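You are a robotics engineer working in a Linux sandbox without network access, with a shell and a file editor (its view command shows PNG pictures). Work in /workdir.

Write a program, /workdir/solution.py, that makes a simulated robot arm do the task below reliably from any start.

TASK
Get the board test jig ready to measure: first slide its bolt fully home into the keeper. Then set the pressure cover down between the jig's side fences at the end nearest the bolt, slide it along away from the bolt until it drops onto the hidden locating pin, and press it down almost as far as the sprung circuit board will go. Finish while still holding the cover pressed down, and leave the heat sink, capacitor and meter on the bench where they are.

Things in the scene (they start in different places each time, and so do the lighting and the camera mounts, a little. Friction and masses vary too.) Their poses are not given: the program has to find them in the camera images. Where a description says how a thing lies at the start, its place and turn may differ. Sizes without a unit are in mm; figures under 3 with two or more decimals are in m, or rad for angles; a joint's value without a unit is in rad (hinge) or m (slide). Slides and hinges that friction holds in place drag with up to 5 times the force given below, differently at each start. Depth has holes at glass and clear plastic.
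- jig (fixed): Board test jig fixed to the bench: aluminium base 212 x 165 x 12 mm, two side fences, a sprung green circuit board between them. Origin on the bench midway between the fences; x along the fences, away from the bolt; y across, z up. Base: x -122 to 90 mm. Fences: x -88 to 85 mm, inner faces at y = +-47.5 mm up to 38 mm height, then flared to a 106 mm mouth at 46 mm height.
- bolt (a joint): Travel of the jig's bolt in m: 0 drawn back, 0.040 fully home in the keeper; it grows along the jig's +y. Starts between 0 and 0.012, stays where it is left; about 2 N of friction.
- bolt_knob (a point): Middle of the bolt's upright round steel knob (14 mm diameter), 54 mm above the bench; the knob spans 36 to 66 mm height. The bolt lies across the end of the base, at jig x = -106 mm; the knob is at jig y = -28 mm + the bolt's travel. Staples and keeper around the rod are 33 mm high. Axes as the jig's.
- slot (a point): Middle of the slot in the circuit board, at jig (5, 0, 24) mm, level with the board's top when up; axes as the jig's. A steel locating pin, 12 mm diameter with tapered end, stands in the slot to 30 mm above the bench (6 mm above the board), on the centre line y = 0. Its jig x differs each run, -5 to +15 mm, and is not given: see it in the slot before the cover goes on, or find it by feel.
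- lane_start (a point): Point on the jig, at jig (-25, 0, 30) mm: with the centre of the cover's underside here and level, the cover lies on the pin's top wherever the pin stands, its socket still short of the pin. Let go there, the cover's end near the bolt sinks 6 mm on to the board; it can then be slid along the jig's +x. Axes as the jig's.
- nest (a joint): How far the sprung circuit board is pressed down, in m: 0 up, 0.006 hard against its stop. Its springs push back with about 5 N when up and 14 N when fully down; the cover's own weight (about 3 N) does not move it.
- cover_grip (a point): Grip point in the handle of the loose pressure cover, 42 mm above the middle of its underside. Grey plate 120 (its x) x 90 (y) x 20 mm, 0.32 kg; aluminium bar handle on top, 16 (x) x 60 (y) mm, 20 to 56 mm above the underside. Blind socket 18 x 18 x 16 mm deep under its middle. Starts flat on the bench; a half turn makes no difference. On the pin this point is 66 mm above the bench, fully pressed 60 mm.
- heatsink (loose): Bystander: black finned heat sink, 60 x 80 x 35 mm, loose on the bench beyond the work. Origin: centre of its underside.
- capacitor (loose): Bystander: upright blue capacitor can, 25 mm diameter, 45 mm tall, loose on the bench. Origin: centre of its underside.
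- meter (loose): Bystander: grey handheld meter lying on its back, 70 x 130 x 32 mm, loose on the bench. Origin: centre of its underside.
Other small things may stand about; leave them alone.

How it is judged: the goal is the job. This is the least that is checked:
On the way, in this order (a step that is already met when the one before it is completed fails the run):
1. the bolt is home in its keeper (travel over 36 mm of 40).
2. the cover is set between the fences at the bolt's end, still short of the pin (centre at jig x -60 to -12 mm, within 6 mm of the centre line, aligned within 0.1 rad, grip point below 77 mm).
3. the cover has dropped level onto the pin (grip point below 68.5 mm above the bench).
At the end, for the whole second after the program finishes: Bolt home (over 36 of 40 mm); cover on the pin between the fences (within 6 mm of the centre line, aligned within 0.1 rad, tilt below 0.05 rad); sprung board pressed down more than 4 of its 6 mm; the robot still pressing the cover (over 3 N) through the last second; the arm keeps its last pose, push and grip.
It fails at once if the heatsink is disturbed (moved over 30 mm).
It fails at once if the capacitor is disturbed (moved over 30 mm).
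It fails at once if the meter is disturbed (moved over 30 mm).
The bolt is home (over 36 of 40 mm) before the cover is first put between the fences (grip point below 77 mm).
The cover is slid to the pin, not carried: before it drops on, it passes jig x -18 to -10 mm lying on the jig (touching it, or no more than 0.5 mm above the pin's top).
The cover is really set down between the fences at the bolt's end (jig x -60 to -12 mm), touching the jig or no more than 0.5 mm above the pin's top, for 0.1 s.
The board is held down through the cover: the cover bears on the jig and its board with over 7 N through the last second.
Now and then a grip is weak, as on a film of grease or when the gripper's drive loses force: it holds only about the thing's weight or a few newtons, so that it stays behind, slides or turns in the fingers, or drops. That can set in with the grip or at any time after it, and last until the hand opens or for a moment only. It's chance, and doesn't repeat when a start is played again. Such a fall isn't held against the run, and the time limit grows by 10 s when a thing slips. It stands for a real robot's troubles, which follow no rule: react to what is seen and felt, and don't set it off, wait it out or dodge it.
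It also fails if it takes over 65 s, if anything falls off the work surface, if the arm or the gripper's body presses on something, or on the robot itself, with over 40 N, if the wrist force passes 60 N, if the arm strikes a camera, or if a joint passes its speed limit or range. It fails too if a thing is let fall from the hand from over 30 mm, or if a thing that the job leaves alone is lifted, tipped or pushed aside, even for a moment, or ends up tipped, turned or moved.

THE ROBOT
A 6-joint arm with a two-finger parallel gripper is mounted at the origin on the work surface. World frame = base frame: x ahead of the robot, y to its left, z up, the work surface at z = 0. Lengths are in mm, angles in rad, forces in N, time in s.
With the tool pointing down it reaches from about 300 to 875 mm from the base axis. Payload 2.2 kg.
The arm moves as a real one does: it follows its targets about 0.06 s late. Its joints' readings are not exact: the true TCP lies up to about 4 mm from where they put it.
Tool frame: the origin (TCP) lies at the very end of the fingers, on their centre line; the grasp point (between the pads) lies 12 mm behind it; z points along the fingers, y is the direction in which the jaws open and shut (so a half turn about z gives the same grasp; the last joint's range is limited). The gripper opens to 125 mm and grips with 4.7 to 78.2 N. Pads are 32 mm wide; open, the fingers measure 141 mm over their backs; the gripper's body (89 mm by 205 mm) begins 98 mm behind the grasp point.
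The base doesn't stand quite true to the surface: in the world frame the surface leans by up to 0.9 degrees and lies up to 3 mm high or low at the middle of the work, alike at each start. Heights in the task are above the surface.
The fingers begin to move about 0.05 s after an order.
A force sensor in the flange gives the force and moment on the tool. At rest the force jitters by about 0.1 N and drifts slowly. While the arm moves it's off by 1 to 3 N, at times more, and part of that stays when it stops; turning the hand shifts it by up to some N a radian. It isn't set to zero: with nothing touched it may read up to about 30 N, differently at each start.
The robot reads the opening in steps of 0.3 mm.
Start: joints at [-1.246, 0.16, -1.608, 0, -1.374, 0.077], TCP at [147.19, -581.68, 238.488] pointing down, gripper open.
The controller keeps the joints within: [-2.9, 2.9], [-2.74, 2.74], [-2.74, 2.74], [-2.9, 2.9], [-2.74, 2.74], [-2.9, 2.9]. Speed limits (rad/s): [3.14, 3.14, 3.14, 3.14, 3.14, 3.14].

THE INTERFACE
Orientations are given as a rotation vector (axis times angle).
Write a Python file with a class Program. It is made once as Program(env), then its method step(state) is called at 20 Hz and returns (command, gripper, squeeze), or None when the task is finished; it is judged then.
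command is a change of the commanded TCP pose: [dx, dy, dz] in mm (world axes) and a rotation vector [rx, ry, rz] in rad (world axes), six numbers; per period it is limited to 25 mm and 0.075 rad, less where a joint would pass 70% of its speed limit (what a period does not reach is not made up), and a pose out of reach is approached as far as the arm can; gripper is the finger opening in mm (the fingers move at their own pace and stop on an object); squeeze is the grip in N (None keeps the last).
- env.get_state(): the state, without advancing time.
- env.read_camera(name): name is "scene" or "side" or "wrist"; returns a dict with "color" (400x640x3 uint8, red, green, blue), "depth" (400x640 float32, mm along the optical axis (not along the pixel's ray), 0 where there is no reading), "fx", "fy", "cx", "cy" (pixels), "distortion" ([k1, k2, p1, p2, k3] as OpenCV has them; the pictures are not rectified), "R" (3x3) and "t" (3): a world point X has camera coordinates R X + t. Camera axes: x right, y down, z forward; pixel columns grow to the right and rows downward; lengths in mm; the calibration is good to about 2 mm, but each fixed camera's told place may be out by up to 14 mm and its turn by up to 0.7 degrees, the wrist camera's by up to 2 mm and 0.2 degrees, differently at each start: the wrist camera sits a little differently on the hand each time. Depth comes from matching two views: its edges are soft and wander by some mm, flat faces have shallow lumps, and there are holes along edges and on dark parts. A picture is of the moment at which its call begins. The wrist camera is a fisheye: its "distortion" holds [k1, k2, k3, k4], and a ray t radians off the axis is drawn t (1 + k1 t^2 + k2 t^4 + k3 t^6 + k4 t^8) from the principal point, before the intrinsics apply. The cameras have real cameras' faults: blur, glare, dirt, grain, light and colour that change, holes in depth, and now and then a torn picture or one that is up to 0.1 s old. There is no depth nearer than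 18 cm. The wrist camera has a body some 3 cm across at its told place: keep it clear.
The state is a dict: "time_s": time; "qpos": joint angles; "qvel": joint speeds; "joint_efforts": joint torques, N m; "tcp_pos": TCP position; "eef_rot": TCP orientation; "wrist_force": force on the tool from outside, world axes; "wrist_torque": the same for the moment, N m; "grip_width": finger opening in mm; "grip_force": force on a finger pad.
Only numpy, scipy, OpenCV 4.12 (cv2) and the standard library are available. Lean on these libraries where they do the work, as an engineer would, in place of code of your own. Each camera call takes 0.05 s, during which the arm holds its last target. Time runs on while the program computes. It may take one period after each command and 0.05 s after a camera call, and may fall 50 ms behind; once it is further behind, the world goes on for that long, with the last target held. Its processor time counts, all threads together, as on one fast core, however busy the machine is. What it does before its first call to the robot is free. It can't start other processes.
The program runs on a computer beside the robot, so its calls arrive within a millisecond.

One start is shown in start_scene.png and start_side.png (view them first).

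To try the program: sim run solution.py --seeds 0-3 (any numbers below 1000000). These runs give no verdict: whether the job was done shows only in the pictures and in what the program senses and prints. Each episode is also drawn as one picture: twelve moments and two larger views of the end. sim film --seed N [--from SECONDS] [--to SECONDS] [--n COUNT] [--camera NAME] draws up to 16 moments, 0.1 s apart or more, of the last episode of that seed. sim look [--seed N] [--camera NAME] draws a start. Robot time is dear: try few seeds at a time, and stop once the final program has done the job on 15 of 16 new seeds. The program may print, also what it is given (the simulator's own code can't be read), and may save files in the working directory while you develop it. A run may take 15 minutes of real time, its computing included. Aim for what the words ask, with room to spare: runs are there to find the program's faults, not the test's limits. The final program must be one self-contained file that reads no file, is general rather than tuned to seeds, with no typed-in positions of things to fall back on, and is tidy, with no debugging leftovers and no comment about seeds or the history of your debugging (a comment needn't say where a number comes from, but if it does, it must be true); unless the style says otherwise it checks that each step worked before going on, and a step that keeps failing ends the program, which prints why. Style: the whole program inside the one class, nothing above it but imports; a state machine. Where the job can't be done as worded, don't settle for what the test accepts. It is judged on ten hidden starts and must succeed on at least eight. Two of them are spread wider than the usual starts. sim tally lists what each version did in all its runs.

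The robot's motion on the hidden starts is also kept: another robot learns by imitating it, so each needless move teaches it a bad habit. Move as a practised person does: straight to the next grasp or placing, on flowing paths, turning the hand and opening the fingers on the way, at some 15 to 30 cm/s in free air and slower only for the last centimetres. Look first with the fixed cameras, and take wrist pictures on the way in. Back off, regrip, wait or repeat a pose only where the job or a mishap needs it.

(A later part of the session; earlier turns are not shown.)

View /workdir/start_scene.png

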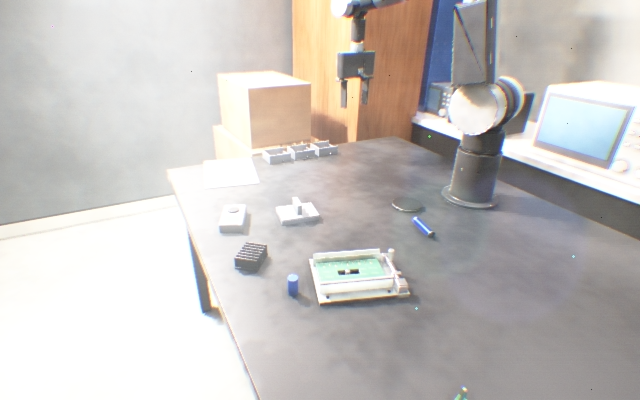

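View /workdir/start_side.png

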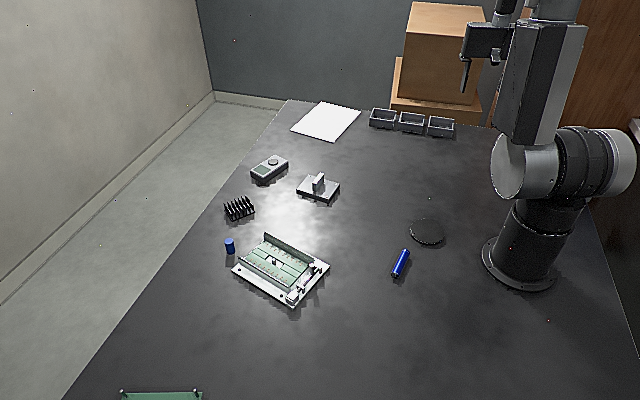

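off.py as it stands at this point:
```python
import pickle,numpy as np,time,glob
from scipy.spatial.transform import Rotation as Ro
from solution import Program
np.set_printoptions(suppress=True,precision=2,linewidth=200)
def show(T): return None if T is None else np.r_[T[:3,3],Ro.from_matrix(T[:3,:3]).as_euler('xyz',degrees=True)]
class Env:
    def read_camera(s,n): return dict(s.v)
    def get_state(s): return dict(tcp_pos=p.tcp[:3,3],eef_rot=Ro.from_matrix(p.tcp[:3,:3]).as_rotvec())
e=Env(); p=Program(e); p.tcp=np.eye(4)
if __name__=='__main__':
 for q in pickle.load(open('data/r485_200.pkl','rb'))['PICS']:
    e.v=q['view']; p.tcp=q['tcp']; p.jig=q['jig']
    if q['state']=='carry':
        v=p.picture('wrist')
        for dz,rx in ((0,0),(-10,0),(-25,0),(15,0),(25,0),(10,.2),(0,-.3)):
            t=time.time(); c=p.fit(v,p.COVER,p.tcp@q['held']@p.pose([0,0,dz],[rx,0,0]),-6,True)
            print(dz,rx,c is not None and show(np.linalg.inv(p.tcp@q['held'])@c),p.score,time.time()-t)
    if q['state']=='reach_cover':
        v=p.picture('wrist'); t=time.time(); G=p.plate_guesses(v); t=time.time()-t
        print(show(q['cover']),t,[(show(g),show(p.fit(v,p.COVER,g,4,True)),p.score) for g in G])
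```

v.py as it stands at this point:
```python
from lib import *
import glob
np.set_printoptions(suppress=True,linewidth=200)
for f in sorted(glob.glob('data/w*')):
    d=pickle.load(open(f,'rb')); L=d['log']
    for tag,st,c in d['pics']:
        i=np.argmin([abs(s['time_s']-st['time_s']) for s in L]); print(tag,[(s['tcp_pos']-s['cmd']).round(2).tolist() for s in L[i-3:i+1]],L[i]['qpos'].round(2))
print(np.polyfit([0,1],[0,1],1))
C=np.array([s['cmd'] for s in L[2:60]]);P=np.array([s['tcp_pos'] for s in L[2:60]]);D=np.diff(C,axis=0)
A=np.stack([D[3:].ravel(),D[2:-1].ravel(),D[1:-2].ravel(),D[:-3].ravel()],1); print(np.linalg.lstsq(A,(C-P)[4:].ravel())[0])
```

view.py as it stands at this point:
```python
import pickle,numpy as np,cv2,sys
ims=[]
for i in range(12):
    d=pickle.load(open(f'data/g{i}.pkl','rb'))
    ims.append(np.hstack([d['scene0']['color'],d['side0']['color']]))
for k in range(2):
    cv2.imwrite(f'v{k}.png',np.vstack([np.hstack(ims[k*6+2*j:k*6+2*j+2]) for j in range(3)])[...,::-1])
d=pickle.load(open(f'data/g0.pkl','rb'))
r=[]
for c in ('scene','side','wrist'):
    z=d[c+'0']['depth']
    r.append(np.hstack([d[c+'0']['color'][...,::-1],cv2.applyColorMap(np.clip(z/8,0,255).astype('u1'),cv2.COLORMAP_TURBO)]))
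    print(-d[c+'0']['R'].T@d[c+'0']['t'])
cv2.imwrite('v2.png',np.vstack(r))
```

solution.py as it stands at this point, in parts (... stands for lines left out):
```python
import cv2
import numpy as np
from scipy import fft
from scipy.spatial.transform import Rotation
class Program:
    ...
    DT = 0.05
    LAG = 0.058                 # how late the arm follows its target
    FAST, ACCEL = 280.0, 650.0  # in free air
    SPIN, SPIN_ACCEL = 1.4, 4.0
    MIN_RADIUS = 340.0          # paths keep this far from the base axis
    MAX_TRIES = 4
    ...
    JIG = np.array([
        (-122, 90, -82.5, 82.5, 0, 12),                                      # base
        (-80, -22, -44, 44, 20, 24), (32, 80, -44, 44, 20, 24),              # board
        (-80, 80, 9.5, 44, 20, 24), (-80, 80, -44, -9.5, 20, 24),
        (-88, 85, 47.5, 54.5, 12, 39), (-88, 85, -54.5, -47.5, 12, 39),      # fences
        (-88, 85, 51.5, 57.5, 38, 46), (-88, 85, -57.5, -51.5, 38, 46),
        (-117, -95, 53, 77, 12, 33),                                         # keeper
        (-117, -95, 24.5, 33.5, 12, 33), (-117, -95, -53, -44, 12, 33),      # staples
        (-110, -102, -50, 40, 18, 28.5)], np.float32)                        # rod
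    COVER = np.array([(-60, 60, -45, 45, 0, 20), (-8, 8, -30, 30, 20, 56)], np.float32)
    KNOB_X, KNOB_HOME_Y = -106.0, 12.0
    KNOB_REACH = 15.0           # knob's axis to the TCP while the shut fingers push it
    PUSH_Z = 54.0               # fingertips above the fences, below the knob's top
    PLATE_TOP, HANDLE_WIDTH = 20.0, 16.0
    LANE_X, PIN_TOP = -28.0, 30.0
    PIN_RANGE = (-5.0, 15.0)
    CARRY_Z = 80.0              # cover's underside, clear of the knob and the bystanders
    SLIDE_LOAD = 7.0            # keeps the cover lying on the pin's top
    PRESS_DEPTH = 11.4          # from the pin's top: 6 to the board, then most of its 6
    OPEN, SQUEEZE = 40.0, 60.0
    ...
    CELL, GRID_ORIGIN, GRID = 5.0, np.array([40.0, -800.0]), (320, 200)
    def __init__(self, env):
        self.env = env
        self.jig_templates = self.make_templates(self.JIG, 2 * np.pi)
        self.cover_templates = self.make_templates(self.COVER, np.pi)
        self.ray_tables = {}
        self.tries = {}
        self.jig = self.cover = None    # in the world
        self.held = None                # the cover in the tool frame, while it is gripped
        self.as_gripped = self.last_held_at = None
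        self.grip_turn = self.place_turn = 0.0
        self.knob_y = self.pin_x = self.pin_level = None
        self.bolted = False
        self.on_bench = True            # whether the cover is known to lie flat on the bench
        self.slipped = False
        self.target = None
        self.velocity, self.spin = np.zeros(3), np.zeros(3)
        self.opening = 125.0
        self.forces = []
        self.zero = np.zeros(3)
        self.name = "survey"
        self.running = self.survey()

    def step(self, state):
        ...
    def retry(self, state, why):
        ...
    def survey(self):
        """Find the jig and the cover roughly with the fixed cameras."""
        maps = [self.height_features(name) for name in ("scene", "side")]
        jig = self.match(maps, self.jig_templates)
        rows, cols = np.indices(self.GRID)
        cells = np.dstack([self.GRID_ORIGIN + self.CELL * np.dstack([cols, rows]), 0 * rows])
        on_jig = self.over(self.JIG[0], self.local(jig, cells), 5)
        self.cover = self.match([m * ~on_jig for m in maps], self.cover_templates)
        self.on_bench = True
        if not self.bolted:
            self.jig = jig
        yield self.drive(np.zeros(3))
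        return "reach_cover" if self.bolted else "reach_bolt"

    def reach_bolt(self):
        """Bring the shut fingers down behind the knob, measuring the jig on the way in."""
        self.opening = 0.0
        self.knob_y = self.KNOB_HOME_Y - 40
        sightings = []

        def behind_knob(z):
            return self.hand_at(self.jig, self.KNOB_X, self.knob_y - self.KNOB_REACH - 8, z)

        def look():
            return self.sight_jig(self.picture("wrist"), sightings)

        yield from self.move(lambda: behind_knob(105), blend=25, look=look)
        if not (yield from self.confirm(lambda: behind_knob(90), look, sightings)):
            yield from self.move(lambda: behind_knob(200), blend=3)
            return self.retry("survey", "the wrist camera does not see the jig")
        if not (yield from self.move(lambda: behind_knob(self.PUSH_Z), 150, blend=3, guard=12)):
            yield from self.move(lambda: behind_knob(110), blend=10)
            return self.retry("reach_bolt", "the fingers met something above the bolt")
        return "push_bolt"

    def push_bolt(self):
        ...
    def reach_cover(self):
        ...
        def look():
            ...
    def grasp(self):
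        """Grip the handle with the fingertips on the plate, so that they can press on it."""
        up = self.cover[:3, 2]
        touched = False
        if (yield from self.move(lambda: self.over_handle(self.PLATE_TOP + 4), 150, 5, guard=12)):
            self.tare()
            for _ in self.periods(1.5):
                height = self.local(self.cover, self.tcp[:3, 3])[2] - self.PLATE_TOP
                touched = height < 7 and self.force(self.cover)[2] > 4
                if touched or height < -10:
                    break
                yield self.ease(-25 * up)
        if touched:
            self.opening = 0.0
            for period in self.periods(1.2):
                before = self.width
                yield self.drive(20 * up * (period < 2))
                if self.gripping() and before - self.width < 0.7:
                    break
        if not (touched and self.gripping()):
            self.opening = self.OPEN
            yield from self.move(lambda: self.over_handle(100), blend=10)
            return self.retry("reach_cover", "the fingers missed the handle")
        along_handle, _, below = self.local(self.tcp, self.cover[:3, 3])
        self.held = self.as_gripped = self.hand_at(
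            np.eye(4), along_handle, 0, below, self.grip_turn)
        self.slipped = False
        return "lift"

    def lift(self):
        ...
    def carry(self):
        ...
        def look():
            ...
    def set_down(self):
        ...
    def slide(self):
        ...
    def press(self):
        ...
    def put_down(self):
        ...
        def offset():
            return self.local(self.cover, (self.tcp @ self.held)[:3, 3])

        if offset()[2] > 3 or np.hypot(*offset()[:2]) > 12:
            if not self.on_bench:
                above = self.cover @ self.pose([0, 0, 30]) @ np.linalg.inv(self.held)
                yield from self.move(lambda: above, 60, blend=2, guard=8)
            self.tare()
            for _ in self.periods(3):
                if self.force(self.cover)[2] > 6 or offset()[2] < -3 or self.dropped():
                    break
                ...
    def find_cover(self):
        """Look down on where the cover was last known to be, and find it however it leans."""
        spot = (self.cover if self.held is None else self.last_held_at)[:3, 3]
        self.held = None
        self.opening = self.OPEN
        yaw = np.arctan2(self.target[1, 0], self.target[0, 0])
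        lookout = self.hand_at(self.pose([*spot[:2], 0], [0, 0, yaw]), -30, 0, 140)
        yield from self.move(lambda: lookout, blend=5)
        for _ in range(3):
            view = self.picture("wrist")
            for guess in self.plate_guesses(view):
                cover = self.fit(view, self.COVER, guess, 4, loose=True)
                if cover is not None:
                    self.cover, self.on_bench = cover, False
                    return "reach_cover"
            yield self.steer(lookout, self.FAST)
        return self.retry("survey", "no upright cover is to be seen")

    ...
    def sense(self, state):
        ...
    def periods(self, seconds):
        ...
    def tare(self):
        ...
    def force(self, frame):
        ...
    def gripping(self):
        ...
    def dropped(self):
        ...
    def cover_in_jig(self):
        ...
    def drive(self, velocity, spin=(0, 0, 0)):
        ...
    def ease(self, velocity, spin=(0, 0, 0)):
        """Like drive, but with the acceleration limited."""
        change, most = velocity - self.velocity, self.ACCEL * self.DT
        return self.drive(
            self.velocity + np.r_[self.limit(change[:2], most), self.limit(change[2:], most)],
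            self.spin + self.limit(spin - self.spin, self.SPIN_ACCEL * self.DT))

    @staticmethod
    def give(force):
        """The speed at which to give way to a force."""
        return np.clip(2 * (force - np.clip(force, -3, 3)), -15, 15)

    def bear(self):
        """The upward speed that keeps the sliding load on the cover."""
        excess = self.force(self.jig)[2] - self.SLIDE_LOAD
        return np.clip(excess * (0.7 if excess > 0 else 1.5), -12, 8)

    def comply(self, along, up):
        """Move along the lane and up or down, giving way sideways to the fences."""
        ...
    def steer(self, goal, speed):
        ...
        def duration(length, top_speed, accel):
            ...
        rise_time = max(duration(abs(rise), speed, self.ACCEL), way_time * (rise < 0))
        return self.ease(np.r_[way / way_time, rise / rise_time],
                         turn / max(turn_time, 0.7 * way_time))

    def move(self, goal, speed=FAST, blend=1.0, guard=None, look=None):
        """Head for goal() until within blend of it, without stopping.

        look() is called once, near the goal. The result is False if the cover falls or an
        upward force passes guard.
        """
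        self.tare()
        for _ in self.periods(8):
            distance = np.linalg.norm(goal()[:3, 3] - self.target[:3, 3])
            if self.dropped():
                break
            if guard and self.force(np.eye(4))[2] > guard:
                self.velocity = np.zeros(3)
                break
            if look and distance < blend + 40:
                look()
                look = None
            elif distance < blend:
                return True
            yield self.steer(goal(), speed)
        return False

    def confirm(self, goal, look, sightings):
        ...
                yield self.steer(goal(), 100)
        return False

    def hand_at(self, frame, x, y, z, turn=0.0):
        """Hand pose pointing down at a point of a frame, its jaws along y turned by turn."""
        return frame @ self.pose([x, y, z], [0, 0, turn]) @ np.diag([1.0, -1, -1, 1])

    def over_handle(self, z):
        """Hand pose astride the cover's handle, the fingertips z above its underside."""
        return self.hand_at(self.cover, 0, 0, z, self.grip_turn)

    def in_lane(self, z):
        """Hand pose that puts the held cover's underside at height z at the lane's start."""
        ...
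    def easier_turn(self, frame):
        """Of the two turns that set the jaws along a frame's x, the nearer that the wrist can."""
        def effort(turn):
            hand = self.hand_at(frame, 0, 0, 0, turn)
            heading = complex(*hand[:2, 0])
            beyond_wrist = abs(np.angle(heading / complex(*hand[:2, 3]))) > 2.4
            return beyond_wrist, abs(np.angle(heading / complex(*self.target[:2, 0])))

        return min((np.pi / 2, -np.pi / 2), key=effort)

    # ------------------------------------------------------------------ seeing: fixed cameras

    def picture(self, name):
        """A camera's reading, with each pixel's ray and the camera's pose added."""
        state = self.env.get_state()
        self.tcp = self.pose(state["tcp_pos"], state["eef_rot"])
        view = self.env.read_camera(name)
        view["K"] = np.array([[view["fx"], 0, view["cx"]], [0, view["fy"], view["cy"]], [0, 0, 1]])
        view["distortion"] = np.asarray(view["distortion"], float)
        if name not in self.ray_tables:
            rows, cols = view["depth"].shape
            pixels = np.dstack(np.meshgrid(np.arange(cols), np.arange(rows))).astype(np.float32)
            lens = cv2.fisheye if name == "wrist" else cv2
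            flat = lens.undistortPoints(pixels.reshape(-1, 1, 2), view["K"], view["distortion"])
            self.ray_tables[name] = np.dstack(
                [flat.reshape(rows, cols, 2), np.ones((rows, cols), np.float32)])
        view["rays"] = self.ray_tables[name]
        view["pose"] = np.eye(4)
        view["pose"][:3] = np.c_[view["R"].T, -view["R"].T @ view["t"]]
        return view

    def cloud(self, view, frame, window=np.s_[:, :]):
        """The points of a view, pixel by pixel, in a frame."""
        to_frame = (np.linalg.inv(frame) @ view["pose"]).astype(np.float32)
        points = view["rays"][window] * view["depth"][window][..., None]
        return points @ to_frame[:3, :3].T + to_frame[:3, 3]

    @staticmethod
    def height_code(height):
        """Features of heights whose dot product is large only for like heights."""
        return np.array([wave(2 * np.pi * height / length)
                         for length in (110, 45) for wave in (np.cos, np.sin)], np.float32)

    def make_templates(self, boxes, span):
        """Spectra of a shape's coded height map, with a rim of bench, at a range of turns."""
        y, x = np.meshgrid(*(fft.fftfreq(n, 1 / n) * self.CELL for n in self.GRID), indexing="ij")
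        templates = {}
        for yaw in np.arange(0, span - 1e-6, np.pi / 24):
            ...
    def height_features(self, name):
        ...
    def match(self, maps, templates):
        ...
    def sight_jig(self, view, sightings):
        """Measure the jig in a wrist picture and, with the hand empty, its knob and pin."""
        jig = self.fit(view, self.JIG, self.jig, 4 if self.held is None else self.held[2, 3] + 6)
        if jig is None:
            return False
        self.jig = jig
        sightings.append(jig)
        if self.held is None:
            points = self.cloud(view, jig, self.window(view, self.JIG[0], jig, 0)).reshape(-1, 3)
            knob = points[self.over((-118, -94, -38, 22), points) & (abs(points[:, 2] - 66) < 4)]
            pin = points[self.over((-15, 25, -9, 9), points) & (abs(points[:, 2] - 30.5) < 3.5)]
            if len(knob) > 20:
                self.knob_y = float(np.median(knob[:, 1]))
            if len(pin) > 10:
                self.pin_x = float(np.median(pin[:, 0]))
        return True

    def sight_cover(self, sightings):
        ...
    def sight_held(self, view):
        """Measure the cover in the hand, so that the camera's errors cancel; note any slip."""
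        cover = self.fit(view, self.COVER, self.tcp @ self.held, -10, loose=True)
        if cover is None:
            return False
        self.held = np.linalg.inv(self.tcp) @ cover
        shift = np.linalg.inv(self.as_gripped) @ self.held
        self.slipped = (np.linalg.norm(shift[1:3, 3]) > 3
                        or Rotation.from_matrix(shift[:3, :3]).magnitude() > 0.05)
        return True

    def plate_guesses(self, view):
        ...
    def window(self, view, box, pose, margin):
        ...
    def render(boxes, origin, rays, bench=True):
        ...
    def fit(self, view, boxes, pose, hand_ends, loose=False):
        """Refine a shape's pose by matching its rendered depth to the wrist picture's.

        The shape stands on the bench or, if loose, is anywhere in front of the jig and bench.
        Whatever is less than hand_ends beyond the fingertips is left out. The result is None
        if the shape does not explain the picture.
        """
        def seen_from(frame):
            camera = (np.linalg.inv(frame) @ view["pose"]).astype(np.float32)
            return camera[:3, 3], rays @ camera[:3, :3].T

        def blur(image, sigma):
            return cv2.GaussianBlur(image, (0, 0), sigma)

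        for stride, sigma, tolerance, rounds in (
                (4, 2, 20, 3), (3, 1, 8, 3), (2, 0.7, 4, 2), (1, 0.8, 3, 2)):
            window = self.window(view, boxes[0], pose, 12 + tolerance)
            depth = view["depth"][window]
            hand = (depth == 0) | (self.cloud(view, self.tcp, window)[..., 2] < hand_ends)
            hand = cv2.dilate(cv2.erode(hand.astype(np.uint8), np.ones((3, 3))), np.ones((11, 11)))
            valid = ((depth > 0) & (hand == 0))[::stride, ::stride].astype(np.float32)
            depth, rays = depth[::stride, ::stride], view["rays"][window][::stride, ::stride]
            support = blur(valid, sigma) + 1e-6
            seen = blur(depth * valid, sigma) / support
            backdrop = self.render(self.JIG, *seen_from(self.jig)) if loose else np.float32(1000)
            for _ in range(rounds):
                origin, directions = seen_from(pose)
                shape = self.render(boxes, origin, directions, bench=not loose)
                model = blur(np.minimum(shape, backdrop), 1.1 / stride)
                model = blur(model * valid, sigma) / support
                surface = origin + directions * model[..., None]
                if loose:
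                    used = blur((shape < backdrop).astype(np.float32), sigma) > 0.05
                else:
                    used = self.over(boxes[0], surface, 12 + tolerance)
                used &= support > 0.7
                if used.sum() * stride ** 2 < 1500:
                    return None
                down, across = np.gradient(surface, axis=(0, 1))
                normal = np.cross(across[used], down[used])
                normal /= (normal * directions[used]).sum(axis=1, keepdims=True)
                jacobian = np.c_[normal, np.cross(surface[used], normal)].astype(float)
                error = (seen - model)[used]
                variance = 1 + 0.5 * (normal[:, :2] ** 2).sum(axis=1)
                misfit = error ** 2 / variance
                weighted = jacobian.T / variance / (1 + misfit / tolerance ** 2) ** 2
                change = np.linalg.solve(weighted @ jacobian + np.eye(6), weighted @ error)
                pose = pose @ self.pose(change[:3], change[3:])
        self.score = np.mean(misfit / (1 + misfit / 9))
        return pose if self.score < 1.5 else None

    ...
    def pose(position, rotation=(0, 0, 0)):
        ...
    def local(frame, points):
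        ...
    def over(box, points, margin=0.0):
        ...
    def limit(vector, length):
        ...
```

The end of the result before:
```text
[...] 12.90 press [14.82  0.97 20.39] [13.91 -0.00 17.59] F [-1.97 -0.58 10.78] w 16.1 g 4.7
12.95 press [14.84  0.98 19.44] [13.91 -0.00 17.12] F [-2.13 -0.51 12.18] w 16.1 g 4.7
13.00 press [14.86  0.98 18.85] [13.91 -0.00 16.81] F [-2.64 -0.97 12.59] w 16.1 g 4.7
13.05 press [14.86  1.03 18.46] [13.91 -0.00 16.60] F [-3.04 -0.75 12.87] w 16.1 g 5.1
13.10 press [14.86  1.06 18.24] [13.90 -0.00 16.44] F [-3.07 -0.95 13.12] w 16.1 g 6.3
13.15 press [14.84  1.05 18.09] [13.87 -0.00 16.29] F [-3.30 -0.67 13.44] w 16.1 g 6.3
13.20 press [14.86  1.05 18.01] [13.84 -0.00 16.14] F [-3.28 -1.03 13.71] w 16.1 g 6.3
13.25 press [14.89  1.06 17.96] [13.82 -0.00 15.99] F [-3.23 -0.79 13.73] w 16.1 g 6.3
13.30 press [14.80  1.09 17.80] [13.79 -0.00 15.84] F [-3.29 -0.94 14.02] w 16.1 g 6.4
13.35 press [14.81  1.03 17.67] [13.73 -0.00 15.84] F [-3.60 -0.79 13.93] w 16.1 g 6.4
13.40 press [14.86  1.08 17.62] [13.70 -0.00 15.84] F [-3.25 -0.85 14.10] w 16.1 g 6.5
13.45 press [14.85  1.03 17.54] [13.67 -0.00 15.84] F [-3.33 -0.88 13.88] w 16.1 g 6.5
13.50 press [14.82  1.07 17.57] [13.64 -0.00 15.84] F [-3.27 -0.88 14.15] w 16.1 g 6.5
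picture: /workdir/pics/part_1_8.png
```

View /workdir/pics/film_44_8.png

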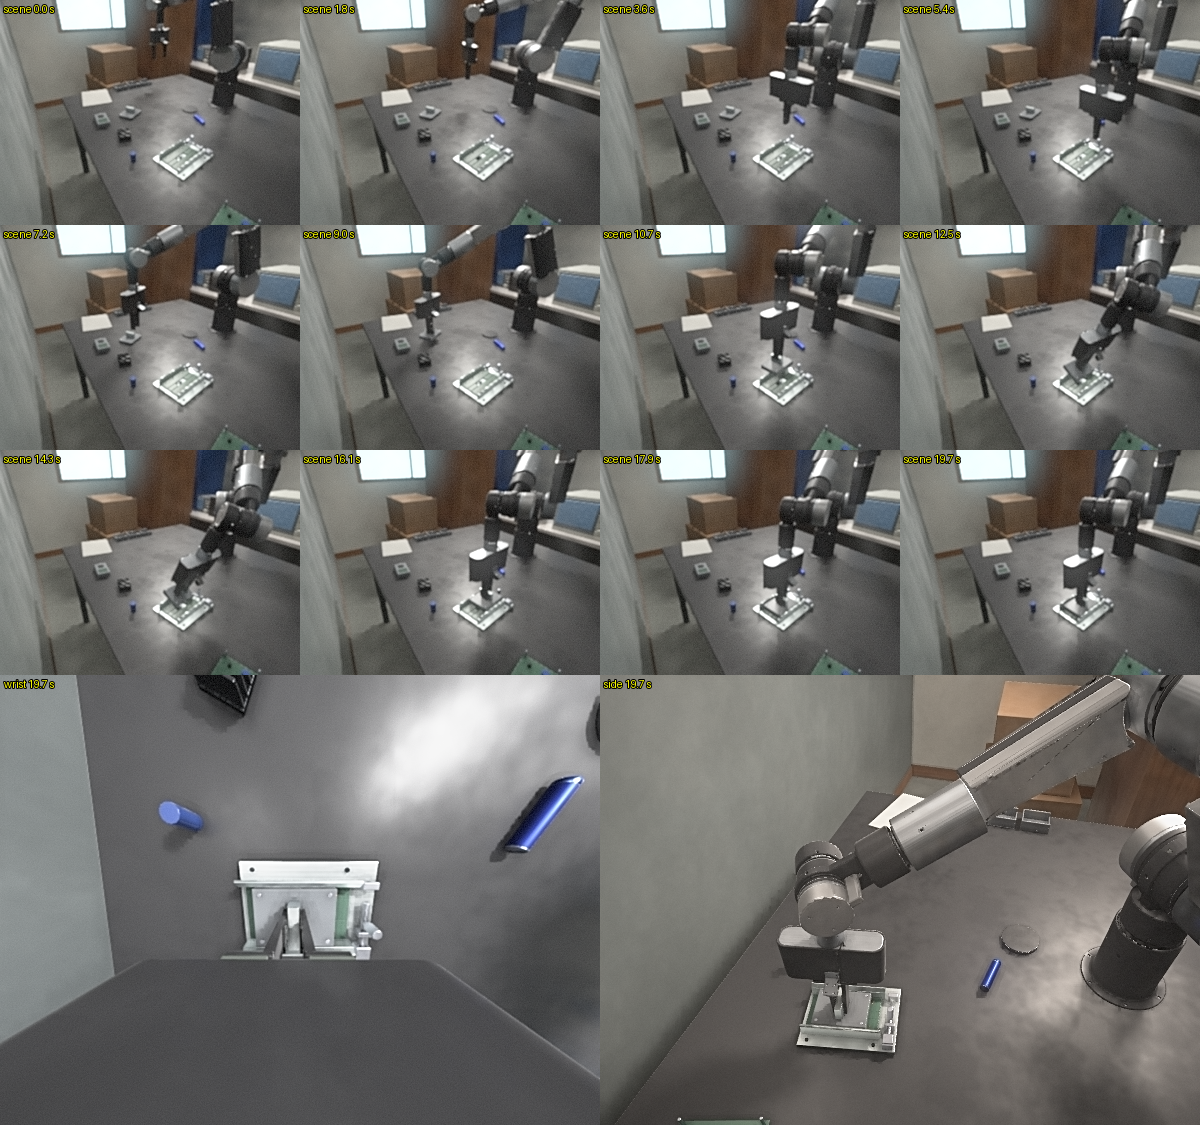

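```bash
cd /workdir; cat > v.py <<'E'
from off import *
n=0
for f in glob.glob('data/r*'):
    d=pickle.load(open(f,'rb'))
    for q in d['PICS']:
        if q['name']=='wrist':
            c=p.local(q['tcp'],q['view']['pose'][:3,3]); n+=1
            if np.linalg.norm(c-[81.53,7.2,-204.28])>0.4: print(f,q['t'],q['state'],c)
    F=d['FITS']
    for b in (2,13):
        G=[x for x in F if x[2]==b and x[1] in(('reach_cover',) if b==2 else('reach_bolt','carry'))]
        print(f[6:-4],b,[None if a[3] is None or c[3] is None else round(float(np.linalg.norm(a[3][:3,3]-c[3][:3,3])),1) for a,c in zip(G,G[1:]) if a[1]==c[1]],end='   ')
    print()
print(n)
E
python3 v.py
```

```text
610_-125 2 [0.3]   610_-125 13 [0.4, 0.3]   
500_-245 2 [0.3, 433.4, 1.3]   500_-245 13 [0.3, 2.8, 1.0]   
620_295 2 [0.3, 451.9, 0.2, 4.5, 0.2]   620_295 13 [0.5, 1.7, 0.5]   
635_-265 2 [0.1]   635_-265 13 [0.4, 0.5]   
660_205 2 [0.4, 469.1, 0.4]   660_205 13 [0.4, 1.1, 0.2]   
545_-255 2 [0.5, 357.1, 0.1]   545_-255 13 [0.5, 0.2, 0.5, 0.1]   
545_80 2 [0.4]   545_80 13 [0.4, 0.4]   
595_-75 2 [0.3, 0.5, 0.1]   595_-75 13 [0.3, 0.4]   
615_-120 2 [0.3]   615_-120 13 [0.3, 0.5]   
630_275 2 [0.2, 339.2, 0.2]   630_275 13 [0.4, 0.4]   
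565_250 2 [0.1, 393.1, 0.1]   565_250 13 [0.4, 0.7, 0.8, 0.2]   
535_240 2 [0.6]   535_240 13 [0.7, 0.8]   
118
```

```bash
cd /workdir; cat > ed.py <<'E'
s=open('solution.py').read()
def between(a,b,new):
    global s
    i=s.index(a); j=s.index(b,i); s=s[:i]+new+s[j:]
def rep(a,b):
    global s
    assert s.count(a)==1,a
    s=s.replace(a,b)
rep('''        state = self.env.get_state()
        self.tcp = self.pose(state["tcp_pos"], state["eef_rot"])
''','')
between('''        maps = [self.height_features''','''        self.on_bench = True
        if not''','''        if self.mount is None:
            self.mount = np.linalg.inv(self.picture("wrist")["pose"]) @ self.tcp
        maps = [self.height_features(name) for name in ("scene", "side")]
        jig = self.match(maps, self.jig_templates)
        rows, cols = np.indices(self.GRID)
        cells = np.dstack([self.GRID_ORIGIN + self.CELL * np.dstack([cols, rows]), 0 * rows])
        free = ~self.over(self.JIG[0], self.local(jig, cells), 5)
        for spot in self.empty_spots:
            free &= np.linalg.norm(cells - spot, axis=2) > 70
        self.cover = self.match([features * free for features in maps], self.cover_templates)
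''')
rep('''        self.tries = {}
''','''        self.mount = None               # the tool frame in the wrist camera's
        self.tries = {}
        self.empty_spots = []           # where the cover was sought in vain
''')
rep('''        return self.retry("survey", "no upright''','''        self.empty_spots.append(np.r_[spot[:2], 0])
        return self.retry("survey", "no upright''')
rep('''        cover = self.fit(view, self.COVER, self.tcp @ self.held, -10, loose=True)
        if cover is None:
            return False
        self.held = np.linalg.inv(self.tcp) @ cover
''','''        hand = view["pose"] @ self.mount
        cover = self.fit(view, self.COVER, hand @ self.held, -10, loose=True)
        if cover is None:
            self.held_unseen += 1
            self.slipped = self.slipped or self.held_unseen >= 3
            return False
        self.held, self.held_unseen = np.linalg.inv(hand) @ cover, 0
''')
rep('''        self.slipped = False
        return "lift"''','''        self.slipped, self.held_unseen = False, 0
        return "lift"''')
rep('''        self.slipped = False
        self.target''','''        self.slipped = False
        self.held_unseen = 0            # pictures in a row that did not show the held cover
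        self.target''')
rep('''            hand = (depth == 0) | (self.cloud(view, self.tcp, window)[..., 2] < hand_ends)
''','''            beyond_tips = self.cloud(view, view["pose"] @ self.mount, window)[..., 2]
            hand = (depth == 0) | (beyond_tips < hand_ends)
''')
rep('''        self.score = np.mean(misfit / (1 + misfit / 9))
        return pose if self.score < 1.5 else None''','''        return pose if np.mean(misfit / (1 + misfit / 9)) < 1.5 else None''')
rep('''            distance = np.linalg.norm(goal()[:3, 3] - self.target[:3, 3])
''','''            rest = np.linalg.inv(self.target) @ goal()
            distance = max(np.linalg.norm(rest[:3, 3]), 300 * self.angle(rest))
''')
rep('''        self.slipped = (np.linalg.norm(shift[1:3, 3]) > 3
                        or Rotation.from_matrix(shift[:3, :3]).magnitude() > 0.05)
''','''        self.slipped = np.linalg.norm(shift[1:3, 3]) > 3 or self.angle(shift) > 0.05
''')
rep('''    @staticmethod
    def local(''','''    @staticmethod
    def angle(pose):
        return Rotation.from_matrix(pose[:3, :3]).magnitude()

    @staticmethod
    def local(''')
rep('''                if self.force(self.cover)[2] > 6 or offset()[2] < -3 or self.dropped():
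''','''                height = offset()[2]
                resting = self.force(self.cover)[2] > (6 if height < 20 else 14)
                if resting or height < -3 or self.dropped():
''')
rep('''        look() is called once, near the goal. The result is False if the cover falls or an
        upward force passes guard.
''','''        A turn still to be made counts as 300 mm a radian. look() is called once, near the
        goal. The result is False if the cover falls or an upward force passes guard.
''')
open('solution.py','w').write(s)
E
python3 ed.py
cat > v.py <<'E'
from off import *
from scipy import fft
import cv2
class E2(Env):
    def read_camera(s,n): return dict(s.d[n+'0'])
e2=E2(); p.env=e2
for i in range(12):
    e2.d=pickle.load(open(f'data/g{i}.pkl','rb')); p.running=p.survey(); p.step(e2.d['state'])
    maps=[p.height_features(n) for n in('scene','side')]
    def vol(maps,T):
        sp=fft.rfft2(sum(maps)); return np.array([cv2.GaussianBlur(fft.irfft2((sp*t).sum(0),p.GRID),(0,0),1.5) for t in T.values()])
    S=vol(maps,p.jig_templates).max((1,2)); k=S.argmax(); flip=max(S[(k+j)%48] for j in range(20,29))
    rows,cols=np.indices(p.GRID); cells=np.dstack([p.GRID_ORIGIN+5*np.dstack([cols,rows]),0*rows])
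    free=~p.over(p.JIG[0],p.local(p.jig,cells),5); C=vol([m*free for m in maps],p.cover_templates).max(0)
    far=np.linalg.norm(cells-p.cover[:3,3],axis=2)>70
    print(i,'jig',int(S[k]),int(flip),'cover',int(C.max()),int((C*far).max()),cells.reshape(-1,3)[(C*far).argmax()])
p.env=e
for f in glob.glob('data/r*')[:5]:
    for q in pickle.load(open(f,'rb'))['PICS']:
        if q['state']=='reach_bolt':
            e.v=q['view']; v=p.picture('wrist'); print([show(p.fit(v,p.JIG,q['jig']@p.pose([dx,0,0],[0,0,np.pi]),4)) for dx in (0,-15,-32)])
E
python3 v.py
```

```text
0 jig 3768 3578 cover 1322 790 [250. -55.   0.]
1 jig 2832 2744 cover 1535 684 [260. -45.   0.]
2 jig 3640 3487 cover 1016 582 [260. -45.   0.]
3 jig 4042 3851 cover 1121 665 [255. -60.   0.]
4 jig 3040 2919 cover 1614 671 [255. -55.   0.]
5 jig 2420 2356 cover 1493 697 [820.   5.   0.]
6 jig 3881 3687 cover 1053 703 [255. -65.   0.]
7 jig 3856 3664 cover 983 585 [260. -50.   0.]
8 jig 2403 2343 cover 1454 553 [760.  30.   0.]
9 jig 2734 2636 cover 1394 529 [250. -40.   0.]
10 jig 3246 3080 cover 992 607 [260. -55.   0.]
11 jig 3832 3596 cover 1054 774 [255. -40.   0.]
[None, None, None]
[None, None, None]
[None, None, None]
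[None, None, None]
[None, None, None]
[None, None, None]
[None, None, None]
[None, None, None]
[None, None, None]
[None, None, None]
```

```bash
cd /workdir; cat > ed.py <<'E'
s=open('solution.py').read()
def rep(a,b):
    global s
    assert s.count(a)==1,a
    s=s.replace(a,b)
rep("self.make_templates(self.JIG, 2 * np.pi)","self.make_templates([*self.JIG, self.KNOB_DRAWN], 2 * np.pi)")
rep("    KNOB_X, KNOB_HOME_Y","    KNOB_DRAWN = (-114, -98, -34, -10, 36, 58)  # roughly, as the fixed cameras see it\n    KNOB_X, KNOB_HOME_Y")
rep('''        if jig is None:
            return False
        self.jig = jig
''','''        if jig is None and not (sightings or self.bolted):
            end_for_end = self.jig @ self.pose([-10, 0, 0], [0, 0, np.pi])
            jig = self.fit(view, self.JIG, end_for_end, 4)
        if jig is None:
            return False
        self.jig = jig
''')
rep('''        if not (yield from self.confirm(lambda: behind_knob(90), look, sightings)):
            yield from self.move(lambda: behind_knob(200), blend=3)
            return self.retry("survey", "the wrist camera does not see the jig")
''','''        if not (yield from self.confirm(lambda: behind_knob(90), look, sightings)):
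            yield from self.move(lambda: behind_knob(200), blend=3)
            return self.retry("survey", "the wrist camera does not see the jig")
        yield from self.move(lambda: behind_knob(105), blend=40)
''')
open('solution.py','w').write(s)
E
python3 ed.py; cat >> v.py <<'E'
p.env=e2
for i in range(12):
    e2.d=pickle.load(open(f'data/g{i}.pkl','rb')); p.running=p.survey(); p.step(e2.d['state']); maps=[p.height_features(n) for n in('scene','side')]
    T=list(p.jig_templates.items()); yaw=np.arctan2(p.jig[1,0],p.jig[0,0]); print(show(np.linalg.inv(p.jig)@p.match(maps,{y:t for y,t in T if np.cos(y-yaw)<0})))
E
python3 v.py | grep -v None; sed -n 1,330p solution.py
```

```text
0 jig 3765 3539 cover 1322 790 [250. -55.   0.]
1 jig 2813 2720 cover 1535 684 [260. -45.   0.]
2 jig 3625 3451 cover 1016 582 [260. -45.   0.]
3 jig 4043 3809 cover 1121 665 [255. -60.   0.]
4 jig 3027 2888 cover 1614 671 [255. -55.   0.]
5 jig 2408 2344 cover 1493 697 [820.   5.   0.]
6 jig 3876 3648 cover 1053 703 [255. -65.   0.]
7 jig 3847 3630 cover 983 585 [260. -50.   0.]
8 jig 2380 2323 cover 1454 553 [760.  30.   0.]
9 jig 2724 2608 cover 1394 529 [250. -40.   0.]
10 jig 3229 3040 cover 992 607 [260. -55.   0.]
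11 jig 3838 3555 cover 1054 774 [255. -40.   0.]
[ -28.84    4.29    0.      0.      0.   -180.  ]
[-30.   0.   0.   0.   0. 180.]
[ -25.44   -1.64    0.      0.      0.   -180.  ]
[ -31.57    1.89    0.      0.      0.   -180.  ]
[ -31.57   -1.89    0.      0.      0.   -172.5 ]
[ -36.01    5.35    0.      0.      0.   -180.  ]
[-25.44   1.64   0.     0.     0.   180.  ]
[-30.    5.    0.    0.    0.  172.5]
[ -25.44   -1.64    0.      0.      0.   -172.5 ]
[-26.74  -3.19   0.     0.     0.   180.  ]
[ -28.84    4.29    0.      0.      0.   -180.  ]
[ -31.57    1.89    0.      0.      0.   -180.  ]
import cv2
import numpy as np
from scipy import fft
from scipy.spatial.transform import Rotation


class Program:
    """Bolts the test jig, then sets the cover in it, slides it on to the pin and presses it.

    A state machine. Each state is a generator that yields one command per period and returns
    the name of the next state. Poses are 4 x 4 matrices; units are mm, rad, N and s.
    """

    DT = 0.05
    LAG = 0.058                 # how late the arm follows its target
    FAST, ACCEL = 280.0, 650.0  # in free air
    SPIN, SPIN_ACCEL = 1.4, 4.0
    MIN_RADIUS = 340.0          # paths keep this far from the base axis
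    MAX_TRIES = 4

    # Shapes as boxes (x0, x1, y0, y1, z0, z1); the first box is the footprint.
    JIG = np.array([
        (-122, 90, -82.5, 82.5, 0, 12),                                      # base
        (-80, -22, -44, 44, 20, 24), (32, 80, -44, 44, 20, 24),              # board
        (-80, 80, 9.5, 44, 20, 24), (-80, 80, -44, -9.5, 20, 24),
        (-88, 85, 47.5, 54.5, 12, 39), (-88, 85, -54.5, -47.5, 12, 39),      # fences
        (-88, 85, 51.5, 57.5, 38, 46), (-88, 85, -57.5, -51.5, 38, 46),
        (-117, -95, 53, 77, 12, 33),                                         # keeper
        (-117, -95, 24.5, 33.5, 12, 33), (-117, -95, -53, -44, 12, 33),      # staples
        (-110, -102, -50, 40, 18, 28.5)], np.float32)                        # rod
    COVER = np.array([(-60, 60, -45, 45, 0, 20), (-8, 8, -30, 30, 20, 56)], np.float32)
    KNOB_DRAWN = (-114, -98, -34, -10, 36, 58)  # roughly, as the fixed cameras see it
    KNOB_X, KNOB_HOME_Y = -106.0, 12.0
    KNOB_REACH = 15.0           # knob's axis to the TCP while the shut fingers push it
    PUSH_Z = 54.0               # fingertips above the fences, below the knob's top
    PLATE_TOP, HANDLE_WIDTH = 20.0, 16.0
    LANE_X, PIN_TOP = -28.0, 30.0
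    PIN_RANGE = (-5.0, 15.0)
    CARRY_Z = 80.0              # cover's underside, clear of the knob and the bystanders
    SLIDE_LOAD = 7.0            # keeps the cover lying on the pin's top
    PRESS_DEPTH = 11.4          # from the pin's top: 6 to the board, then most of its 6
    OPEN, SQUEEZE = 40.0, 60.0

    # Height-map grid for the fixed cameras: cell size, corner and (rows, columns).
    CELL, GRID_ORIGIN, GRID = 5.0, np.array([40.0, -800.0]), (320, 200)

    def __init__(self, env):
        self.env = env
        self.jig_templates = self.make_templates([*self.JIG, self.KNOB_DRAWN], 2 * np.pi)
        self.cover_templates = self.make_templates(self.COVER, np.pi)
        self.ray_tables = {}
        self.mount = None               # the tool frame in the wrist camera's
        self.tries = {}
        self.empty_spots = []           # where the cover was sought in vain
        self.jig = self.cover = None    # in the world
        self.held = None                # the cover in the tool frame, while it is gripped
        self.as_gripped = self.last_held_at = None
        self.grip_turn = self.place_turn = 0.0
        self.knob_y = self.pin_x = self.pin_level = None
        self.bolted = False
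        self.on_bench = True            # whether the cover is known to lie flat on the bench
        self.slipped = False
        self.held_unseen = 0            # pictures in a row that did not show the held cover
        self.target = None
        self.velocity, self.spin = np.zeros(3), np.zeros(3)
        self.opening = 125.0
        self.forces = []
        self.zero = np.zeros(3)
        self.name = "survey"
        self.running = self.survey()

    def step(self, state):
        self.sense(state)
        while self.running is not None:
            try:
                return next(self.running)
            except StopIteration as end:
                self.name = end.value
                self.running = getattr(self, self.name)() if self.name else None
        return None

    def retry(self, state, why):
        """Name of the state to go on with after a mishap, or None if it keeps happening."""
        self.tries[why] = self.tries.get(why, 0) + 1
        if self.tries[why] >= self.MAX_TRIES:
            print(f"Giving up in {self.name}: {why}.")
            return None
        print(f"{self.now:.1f} s, {self.name}: {why}; next: {state}.")
        return state

    # ------------------------------------------------------------------ states

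    def survey(self):
        """Find the jig and the cover roughly with the fixed cameras."""
        if self.mount is None:
            self.mount = np.linalg.inv(self.picture("wrist")["pose"]) @ self.tcp
        maps = [self.height_features(name) for name in ("scene", "side")]
        jig = self.match(maps, self.jig_templates)
        rows, cols = np.indices(self.GRID)
        cells = np.dstack([self.GRID_ORIGIN + self.CELL * np.dstack([cols, rows]), 0 * rows])
        free = ~self.over(self.JIG[0], self.local(jig, cells), 5)
        for spot in self.empty_spots:
            free &= np.linalg.norm(cells - spot, axis=2) > 70
        self.cover = self.match([features * free for features in maps], self.cover_templates)
        self.on_bench = True
        if not self.bolted:
            self.jig = jig
        yield self.drive(np.zeros(3))
        return "reach_cover" if self.bolted else "reach_bolt"

    def reach_bolt(self):
        """Bring the shut fingers down behind the knob, measuring the jig on the way in."""
        self.opening = 0.0
        self.knob_y = self.KNOB_HOME_Y - 40
        sightings = []

        def behind_knob(z):
            return self.hand_at(self.jig, self.KNOB_X, self.knob_y - self.KNOB_REACH - 8, z)

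        def look():
            return self.sight_jig(self.picture("wrist"), sightings)

        yield from self.move(lambda: behind_knob(105), blend=25, look=look)
        if not (yield from self.confirm(lambda: behind_knob(90), look, sightings)):
            yield from self.move(lambda: behind_knob(200), blend=3)
            return self.retry("survey", "the wrist camera does not see the jig")
        yield from self.move(lambda: behind_knob(105), blend=40)
        if not (yield from self.move(lambda: behind_knob(self.PUSH_Z), 150, blend=3, guard=12)):
            yield from self.move(lambda: behind_knob(110), blend=10)
            return self.retry("reach_bolt", "the fingers met something above the bolt")
        return "push_bolt"

    def push_bolt(self):
        """Push the knob until the bolt stops, which has to be where its home is."""
        home = self.KNOB_HOME_Y - self.KNOB_REACH
        self.tare()
        track = []
        for _ in self.periods(5):
            x, y, z = self.local(self.jig, self.tcp[:3, 3])
            track.append(y)
            push = -self.force(self.jig)[1]
            stalled = len(track) > 3 and y - track[-4] < 0.4
            self.bolted = stalled and push > 6 and abs(y - home) < 5
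            if self.bolted or push > 28 or y > home + 8:
                break
            speed = np.clip(5 * (home - y), 25, 80)
            yield self.ease(self.jig[:3, :3] @ [0, speed, 2 * (self.PUSH_Z - z)])
        for _ in range(2):
            yield self.drive(-60 * self.jig[:3, 1])
        yield from self.move(lambda: self.hand_at(self.jig, x, y - 8, 100), blend=30)
        if not self.bolted:
            return self.retry("reach_bolt", "the bolt did not stop at its home")
        return "reach_cover"

    def reach_cover(self):
        """Come over the cover with the fingers astride its handle, measuring it on the way."""
        self.opening = self.OPEN
        self.grip_turn = self.easier_turn(self.cover)
        sightings = []

        def look():
            return self.sight_cover(sightings)

        x, y, z = self.local(self.cover, self.tcp[:3, 3])
        hover = min(z, 85) if np.hypot(x, y) < 12 else 85
        if np.hypot(x, y) >= 12:
            yield from self.move(lambda: self.over_handle(100), blend=25, look=look)
        if not (yield from self.confirm(lambda: self.over_handle(hover), look, sightings)):
            return self.retry("find_cover", "the cover is not where it was expected")
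        return "grasp"

    def grasp(self):
        """Grip the handle with the fingertips on the plate, so that they can press on it."""
        up = self.cover[:3, 2]
        touched = False
        if (yield from self.move(lambda: self.over_handle(self.PLATE_TOP + 4), 150, 5, guard=12)):
            self.tare()
            for _ in self.periods(1.5):
                height = self.local(self.cover, self.tcp[:3, 3])[2] - self.PLATE_TOP
                touched = height < 7 and self.force(self.cover)[2] > 4
                if touched or height < -10:
                    break
                yield self.ease(-25 * up)
        if touched:
            self.opening = 0.0
            for period in self.periods(1.2):
                before = self.width
                yield self.drive(20 * up * (period < 2))
                if self.gripping() and before - self.width < 0.7:
                    break
        if not (touched and self.gripping()):
            self.opening = self.OPEN
            yield from self.move(lambda: self.over_handle(100), blend=10)
            return self.retry("reach_cover", "the fingers missed the handle")
        along_handle, _, below = self.local(self.tcp, self.cover[:3, 3])
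        self.held = self.as_gripped = self.hand_at(
            np.eye(4), along_handle, 0, below, self.grip_turn)
        self.slipped, self.held_unseen = False, 0
        return "lift"

    def lift(self):
        """Raise the cover a little and see that it has come along."""
        raised = self.target.copy()
        raised[2, 3] += 55
        yield from self.move(lambda: raised, 160, blend=32)
        self.sight_held(self.picture("wrist"))
        if self.dropped():
            return self.retry("find_cover", "the cover fell from the fingers")
        if self.slipped:
            return self.retry("put_down", "the cover slipped in the fingers")
        return "carry"

    def carry(self):
        """Bring the cover over the bolt's end of the lane, measuring the jig past it."""
        self.place_turn = self.easier_turn(self.jig) - self.grip_turn
        sightings = []

        def look():
            view = self.picture("wrist")
            return self.sight_held(view) and self.sight_jig(view, sightings)

        yield from self.move(lambda: self.in_lane(self.CARRY_Z), blend=15, look=look)
        seen = yield from self.confirm(lambda: self.in_lane(65), look, sightings)
        if self.dropped():
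            return self.retry("find_cover", "the cover fell from the fingers")
        if self.slipped:
            self.cover = self.in_lane(self.PIN_TOP) @ self.held
            self.on_bench = False
            return self.retry("put_down", "the cover slipped in the fingers")
        if not seen:
            return self.retry("carry", "the jig cannot be measured past the cover")
        return "set_down"

    def set_down(self):
        """Lower the cover between the fences until it rests on the pin's top."""
        yield from self.move(lambda: self.in_lane(self.PIN_TOP), 80, blend=21, guard=12)
        self.tare()
        for _ in self.periods(3):
            height = self.cover_in_jig()[2] - self.PIN_TOP
            if self.force(self.jig)[2] > (3.5 if height < 4 else 9) or height < -5:
                break
            yield self.comply(0, -np.clip(5 * height, 12, 60))
        if self.dropped():
            return self.retry("find_cover", "the cover fell from the fingers")
        if not -5 <= height < 4:
            yield from self.move(lambda: self.in_lane(self.CARRY_Z), blend=20)
            return self.retry("carry", "the cover did not come to rest on the pin")
        for _ in range(3):
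            yield self.comply(0, self.bear())
        return "slide"

    def slide(self):
        """Slide the cover, lightly loaded, to the pin seen; if need be feel on for it."""
        first, last = self.PIN_RANGE
        stops = [last + 5, first - 5]
        if self.pin_x is not None:
            stops.insert(0, self.pin_x)
        lowest_level = self.PIN_TOP - 1     # any lower, the cover is tilting in a weak grip
        self.pin_level = max(self.cover_in_jig()[2], lowest_level)
        for stop in stops:
            top_speed = 55 if stop == self.pin_x else 10
            waited = 0.0
            for _ in self.periods(5):
                x, _, z = self.cover_in_jig()
                load = self.force(self.jig)
                if x < first - 10:
                    self.pin_level = max(z, lowest_level)
                elif z < self.pin_level - 2:
                    return "press"
                if self.dropped():
                    return self.retry("find_cover", "the cover fell from the fingers")
                waited += self.DT * (abs(stop - x) < 1.5)
                if waited > 0.8 or abs(load[0]) > 20:
                    break
                ahead = x + self.LAG * self.velocity @ self.jig[:3, 0]
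                yield self.comply(np.clip(6 * (stop - ahead), -top_speed, top_speed), self.bear())
        yield from self.move(lambda: self.in_lane(self.CARRY_Z), blend=20)
        return self.retry("carry", "the cover did not drop on to the pin")

    def press(self):
        """Press the board to just short of its stop, and see that it stays there."""
        steady, bottomed = 0, False
        for _ in self.periods(5):
            depth = self.pin_level - self.cover_in_jig()[2]
            left = self.PRESS_DEPTH - depth
            along, _, load = self.force(self.jig)
            if self.dropped():
                return self.retry("find_cover", "the cover fell from the fingers")
            if load > 25 and left > 2.5:
                break
            bottomed = bottomed or (load > 19 and left < 2.5)
            if bottomed and load > 15:
                steady, up = 0, 5
            elif (bottomed or left < 0.2) and load > 9:
                steady, up = steady + 1, 0
            else:
                steady, up = 0, -np.clip(5 * left, 3, 25)
            if steady > 4:
                print(f"Done: pressed {depth:.1f} mm below the pin's top, with {load:.0f} N.")
                return None
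            yield self.comply(self.give(along), up)
        upward = self.pose([0, 0, 45]) @ self.target
        yield from self.move(lambda: upward, 100, blend=10)
        return self.retry("carry", "the cover would not go down")

    def put_down(self):
        """Rest a slipping cover on the place in self.cover and let go, to grip it afresh."""
        def offset():
            return self.local(self.cover, (self.tcp @ self.held)[:3, 3])

        if offset()[2] > 3 or np.hypot(*offset()[:2]) > 12:
            if not self.on_bench:
                above = self.cover @ self.pose([0, 0, 30]) @ np.linalg.inv(self.held)
                yield from self.move(lambda: above, 60, blend=2, guard=8)
            self.tare()
            for _ in self.periods(3):
                height = offset()[2]
                resting = self.force(self.cover)[2] > (6 if height < 20 else 14)
                if resting or height < -3 or self.dropped():
                    break
                yield self.ease(-35 * self.cover[:3, 2])
        if self.dropped():
            return "find_cover"
        self.held = None
        self.opening = self.OPEN
        for _ in self.periods(0.25):
            yield self.ease(25 * self.cover[:3, 2])
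        return "reach_cover"

    def find_cover(self):
```

```bash
cd /workdir; cat > ed.py <<'E'
s=open('solution.py').read()
def between(a,b,new):
    global s
    i=s.index(a); j=s.index(b,i); s=s[:i]+new+s[j:]
def rep(a,b):
    global s
    assert s.count(a)==1,a
    s=s.replace(a,b)
rep("[*self.JIG, self.KNOB_DRAWN]","self.JIG")
rep("    KNOB_DRAWN = (-114, -98, -34, -10, 36, 58)  # roughly, as the fixed cameras see it\n","")
rep("self.pose([-10, 0, 0], [0, 0, np.pi])","self.pose([-30, 0, 0], [0, 0, np.pi])")
rep("self.hand_at(self.jig, self.KNOB_X, self.knob_y - self.KNOB_REACH - 8, z)","self.at_bolt(self.knob_y - self.KNOB_REACH - 8, z)")
rep("self.hand_at(self.jig, x, y - 8, 100)","self.at_bolt(y - 8, 100)")
rep("            x, y, z = self.local(self.jig, self.tcp[:3, 3])\n            track","            _, y, z = self.local(self.jig, self.tcp[:3, 3])\n            track")
rep('''    def over_handle(''','''    def at_bolt(self, y, z):
        """Hand pose over the bolt's line, with the camera over the jig if the wrist allows."""
        hand = self.hand_at(self.jig, self.KNOB_X, y, z)
        return hand if self.wrist_turn(hand) < 2 else hand @ self.pose([0, 0, 0], [0, 0, np.pi])

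    def over_handle(''')
between("            heading = complex","        return min((np.pi",'''            return self.wrist_turn(hand) > 2.4, self.angle(np.linalg.inv(self.target) @ hand)

''')
rep('''    @staticmethod
    def angle(''','''    @staticmethod
    def wrist_turn(hand):
        """How far a downward hand is turned from the middle of the last joint's range."""
        return abs(np.angle(complex(*hand[:2, 0]) / complex(*hand[:2, 3])))

    @staticmethod
    def angle(''')
rep('''        hover = min(z, 85) if np.hypot(x, y) < 12 else 85
        if np.hypot(x, y) >= 12:
''','''        hover = min(z, 85)
        if np.hypot(x, y) > 12:
            hover = 85
''')
open('solution.py','w').write(s)
E
python3 ed.py
cat > inj2.py <<'E'
_Q = Program
class Program(_Q):
    def survey(s):
        r=yield from super().survey()
        if not s.tries: s.jig=s.jig@s.pose([-30,0,0],[0,0,np.pi])
        return r
    def slide(s):
        s.pin_x+= -11 if s.pin_x>5 else 12
        return (yield from super().slide())
E
cat solution.py wrap.py inj2.py > devi2.py; sim run devi2.py --seeds 5-6
```

```text
seed 5: ran (16.8 s)
  peaks (forces smoothed over 0.04 s; joint_speed as a share of its limit): {'wrist_N': 19.85, 'joint_speed': 0.26}
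  printed:
    Done: pressed 11.4 mm below the pin's top, with 14 N.
    545_-255  survey@0.0 reach_bolt@0.2 push_bolt@4.2 reach_cover@5.6 grasp@7.2 lift@8.6 carry@8.8 set_down@10.5 slide@11.8 press@14.4 None@15.5
    end [14.8 -0.5 18.2] pin 3.5760040283203125 29.622430081273887 F [-2.6  1.1 13.9]
seed 6: ran (16.1 s)
  peaks (forces smoothed over 0.04 s; joint_speed as a share of its limit): {'wrist_N': 17.59, 'joint_speed': 0.26}
  printed:
    Done: pressed 11.5 mm below the pin's top, with 14 N.
    565_250  survey@0.0 reach_bolt@0.2 push_bolt@5.6 reach_cover@6.9 grasp@8.6 lift@10.0 carry@10.2 set_down@12.0 slide@13.2 press@13.8 None@14.8
    end [ 0.5  0.2 18.3] pin 9.23009467124939 29.843350228038787 F [-3.4  0.1 14.1]
seed 5 drawn, picture: /workdir/pics/film_46_5.png
seed 6 drawn, picture: /workdir/pics/film_46_6.png
2 run
```

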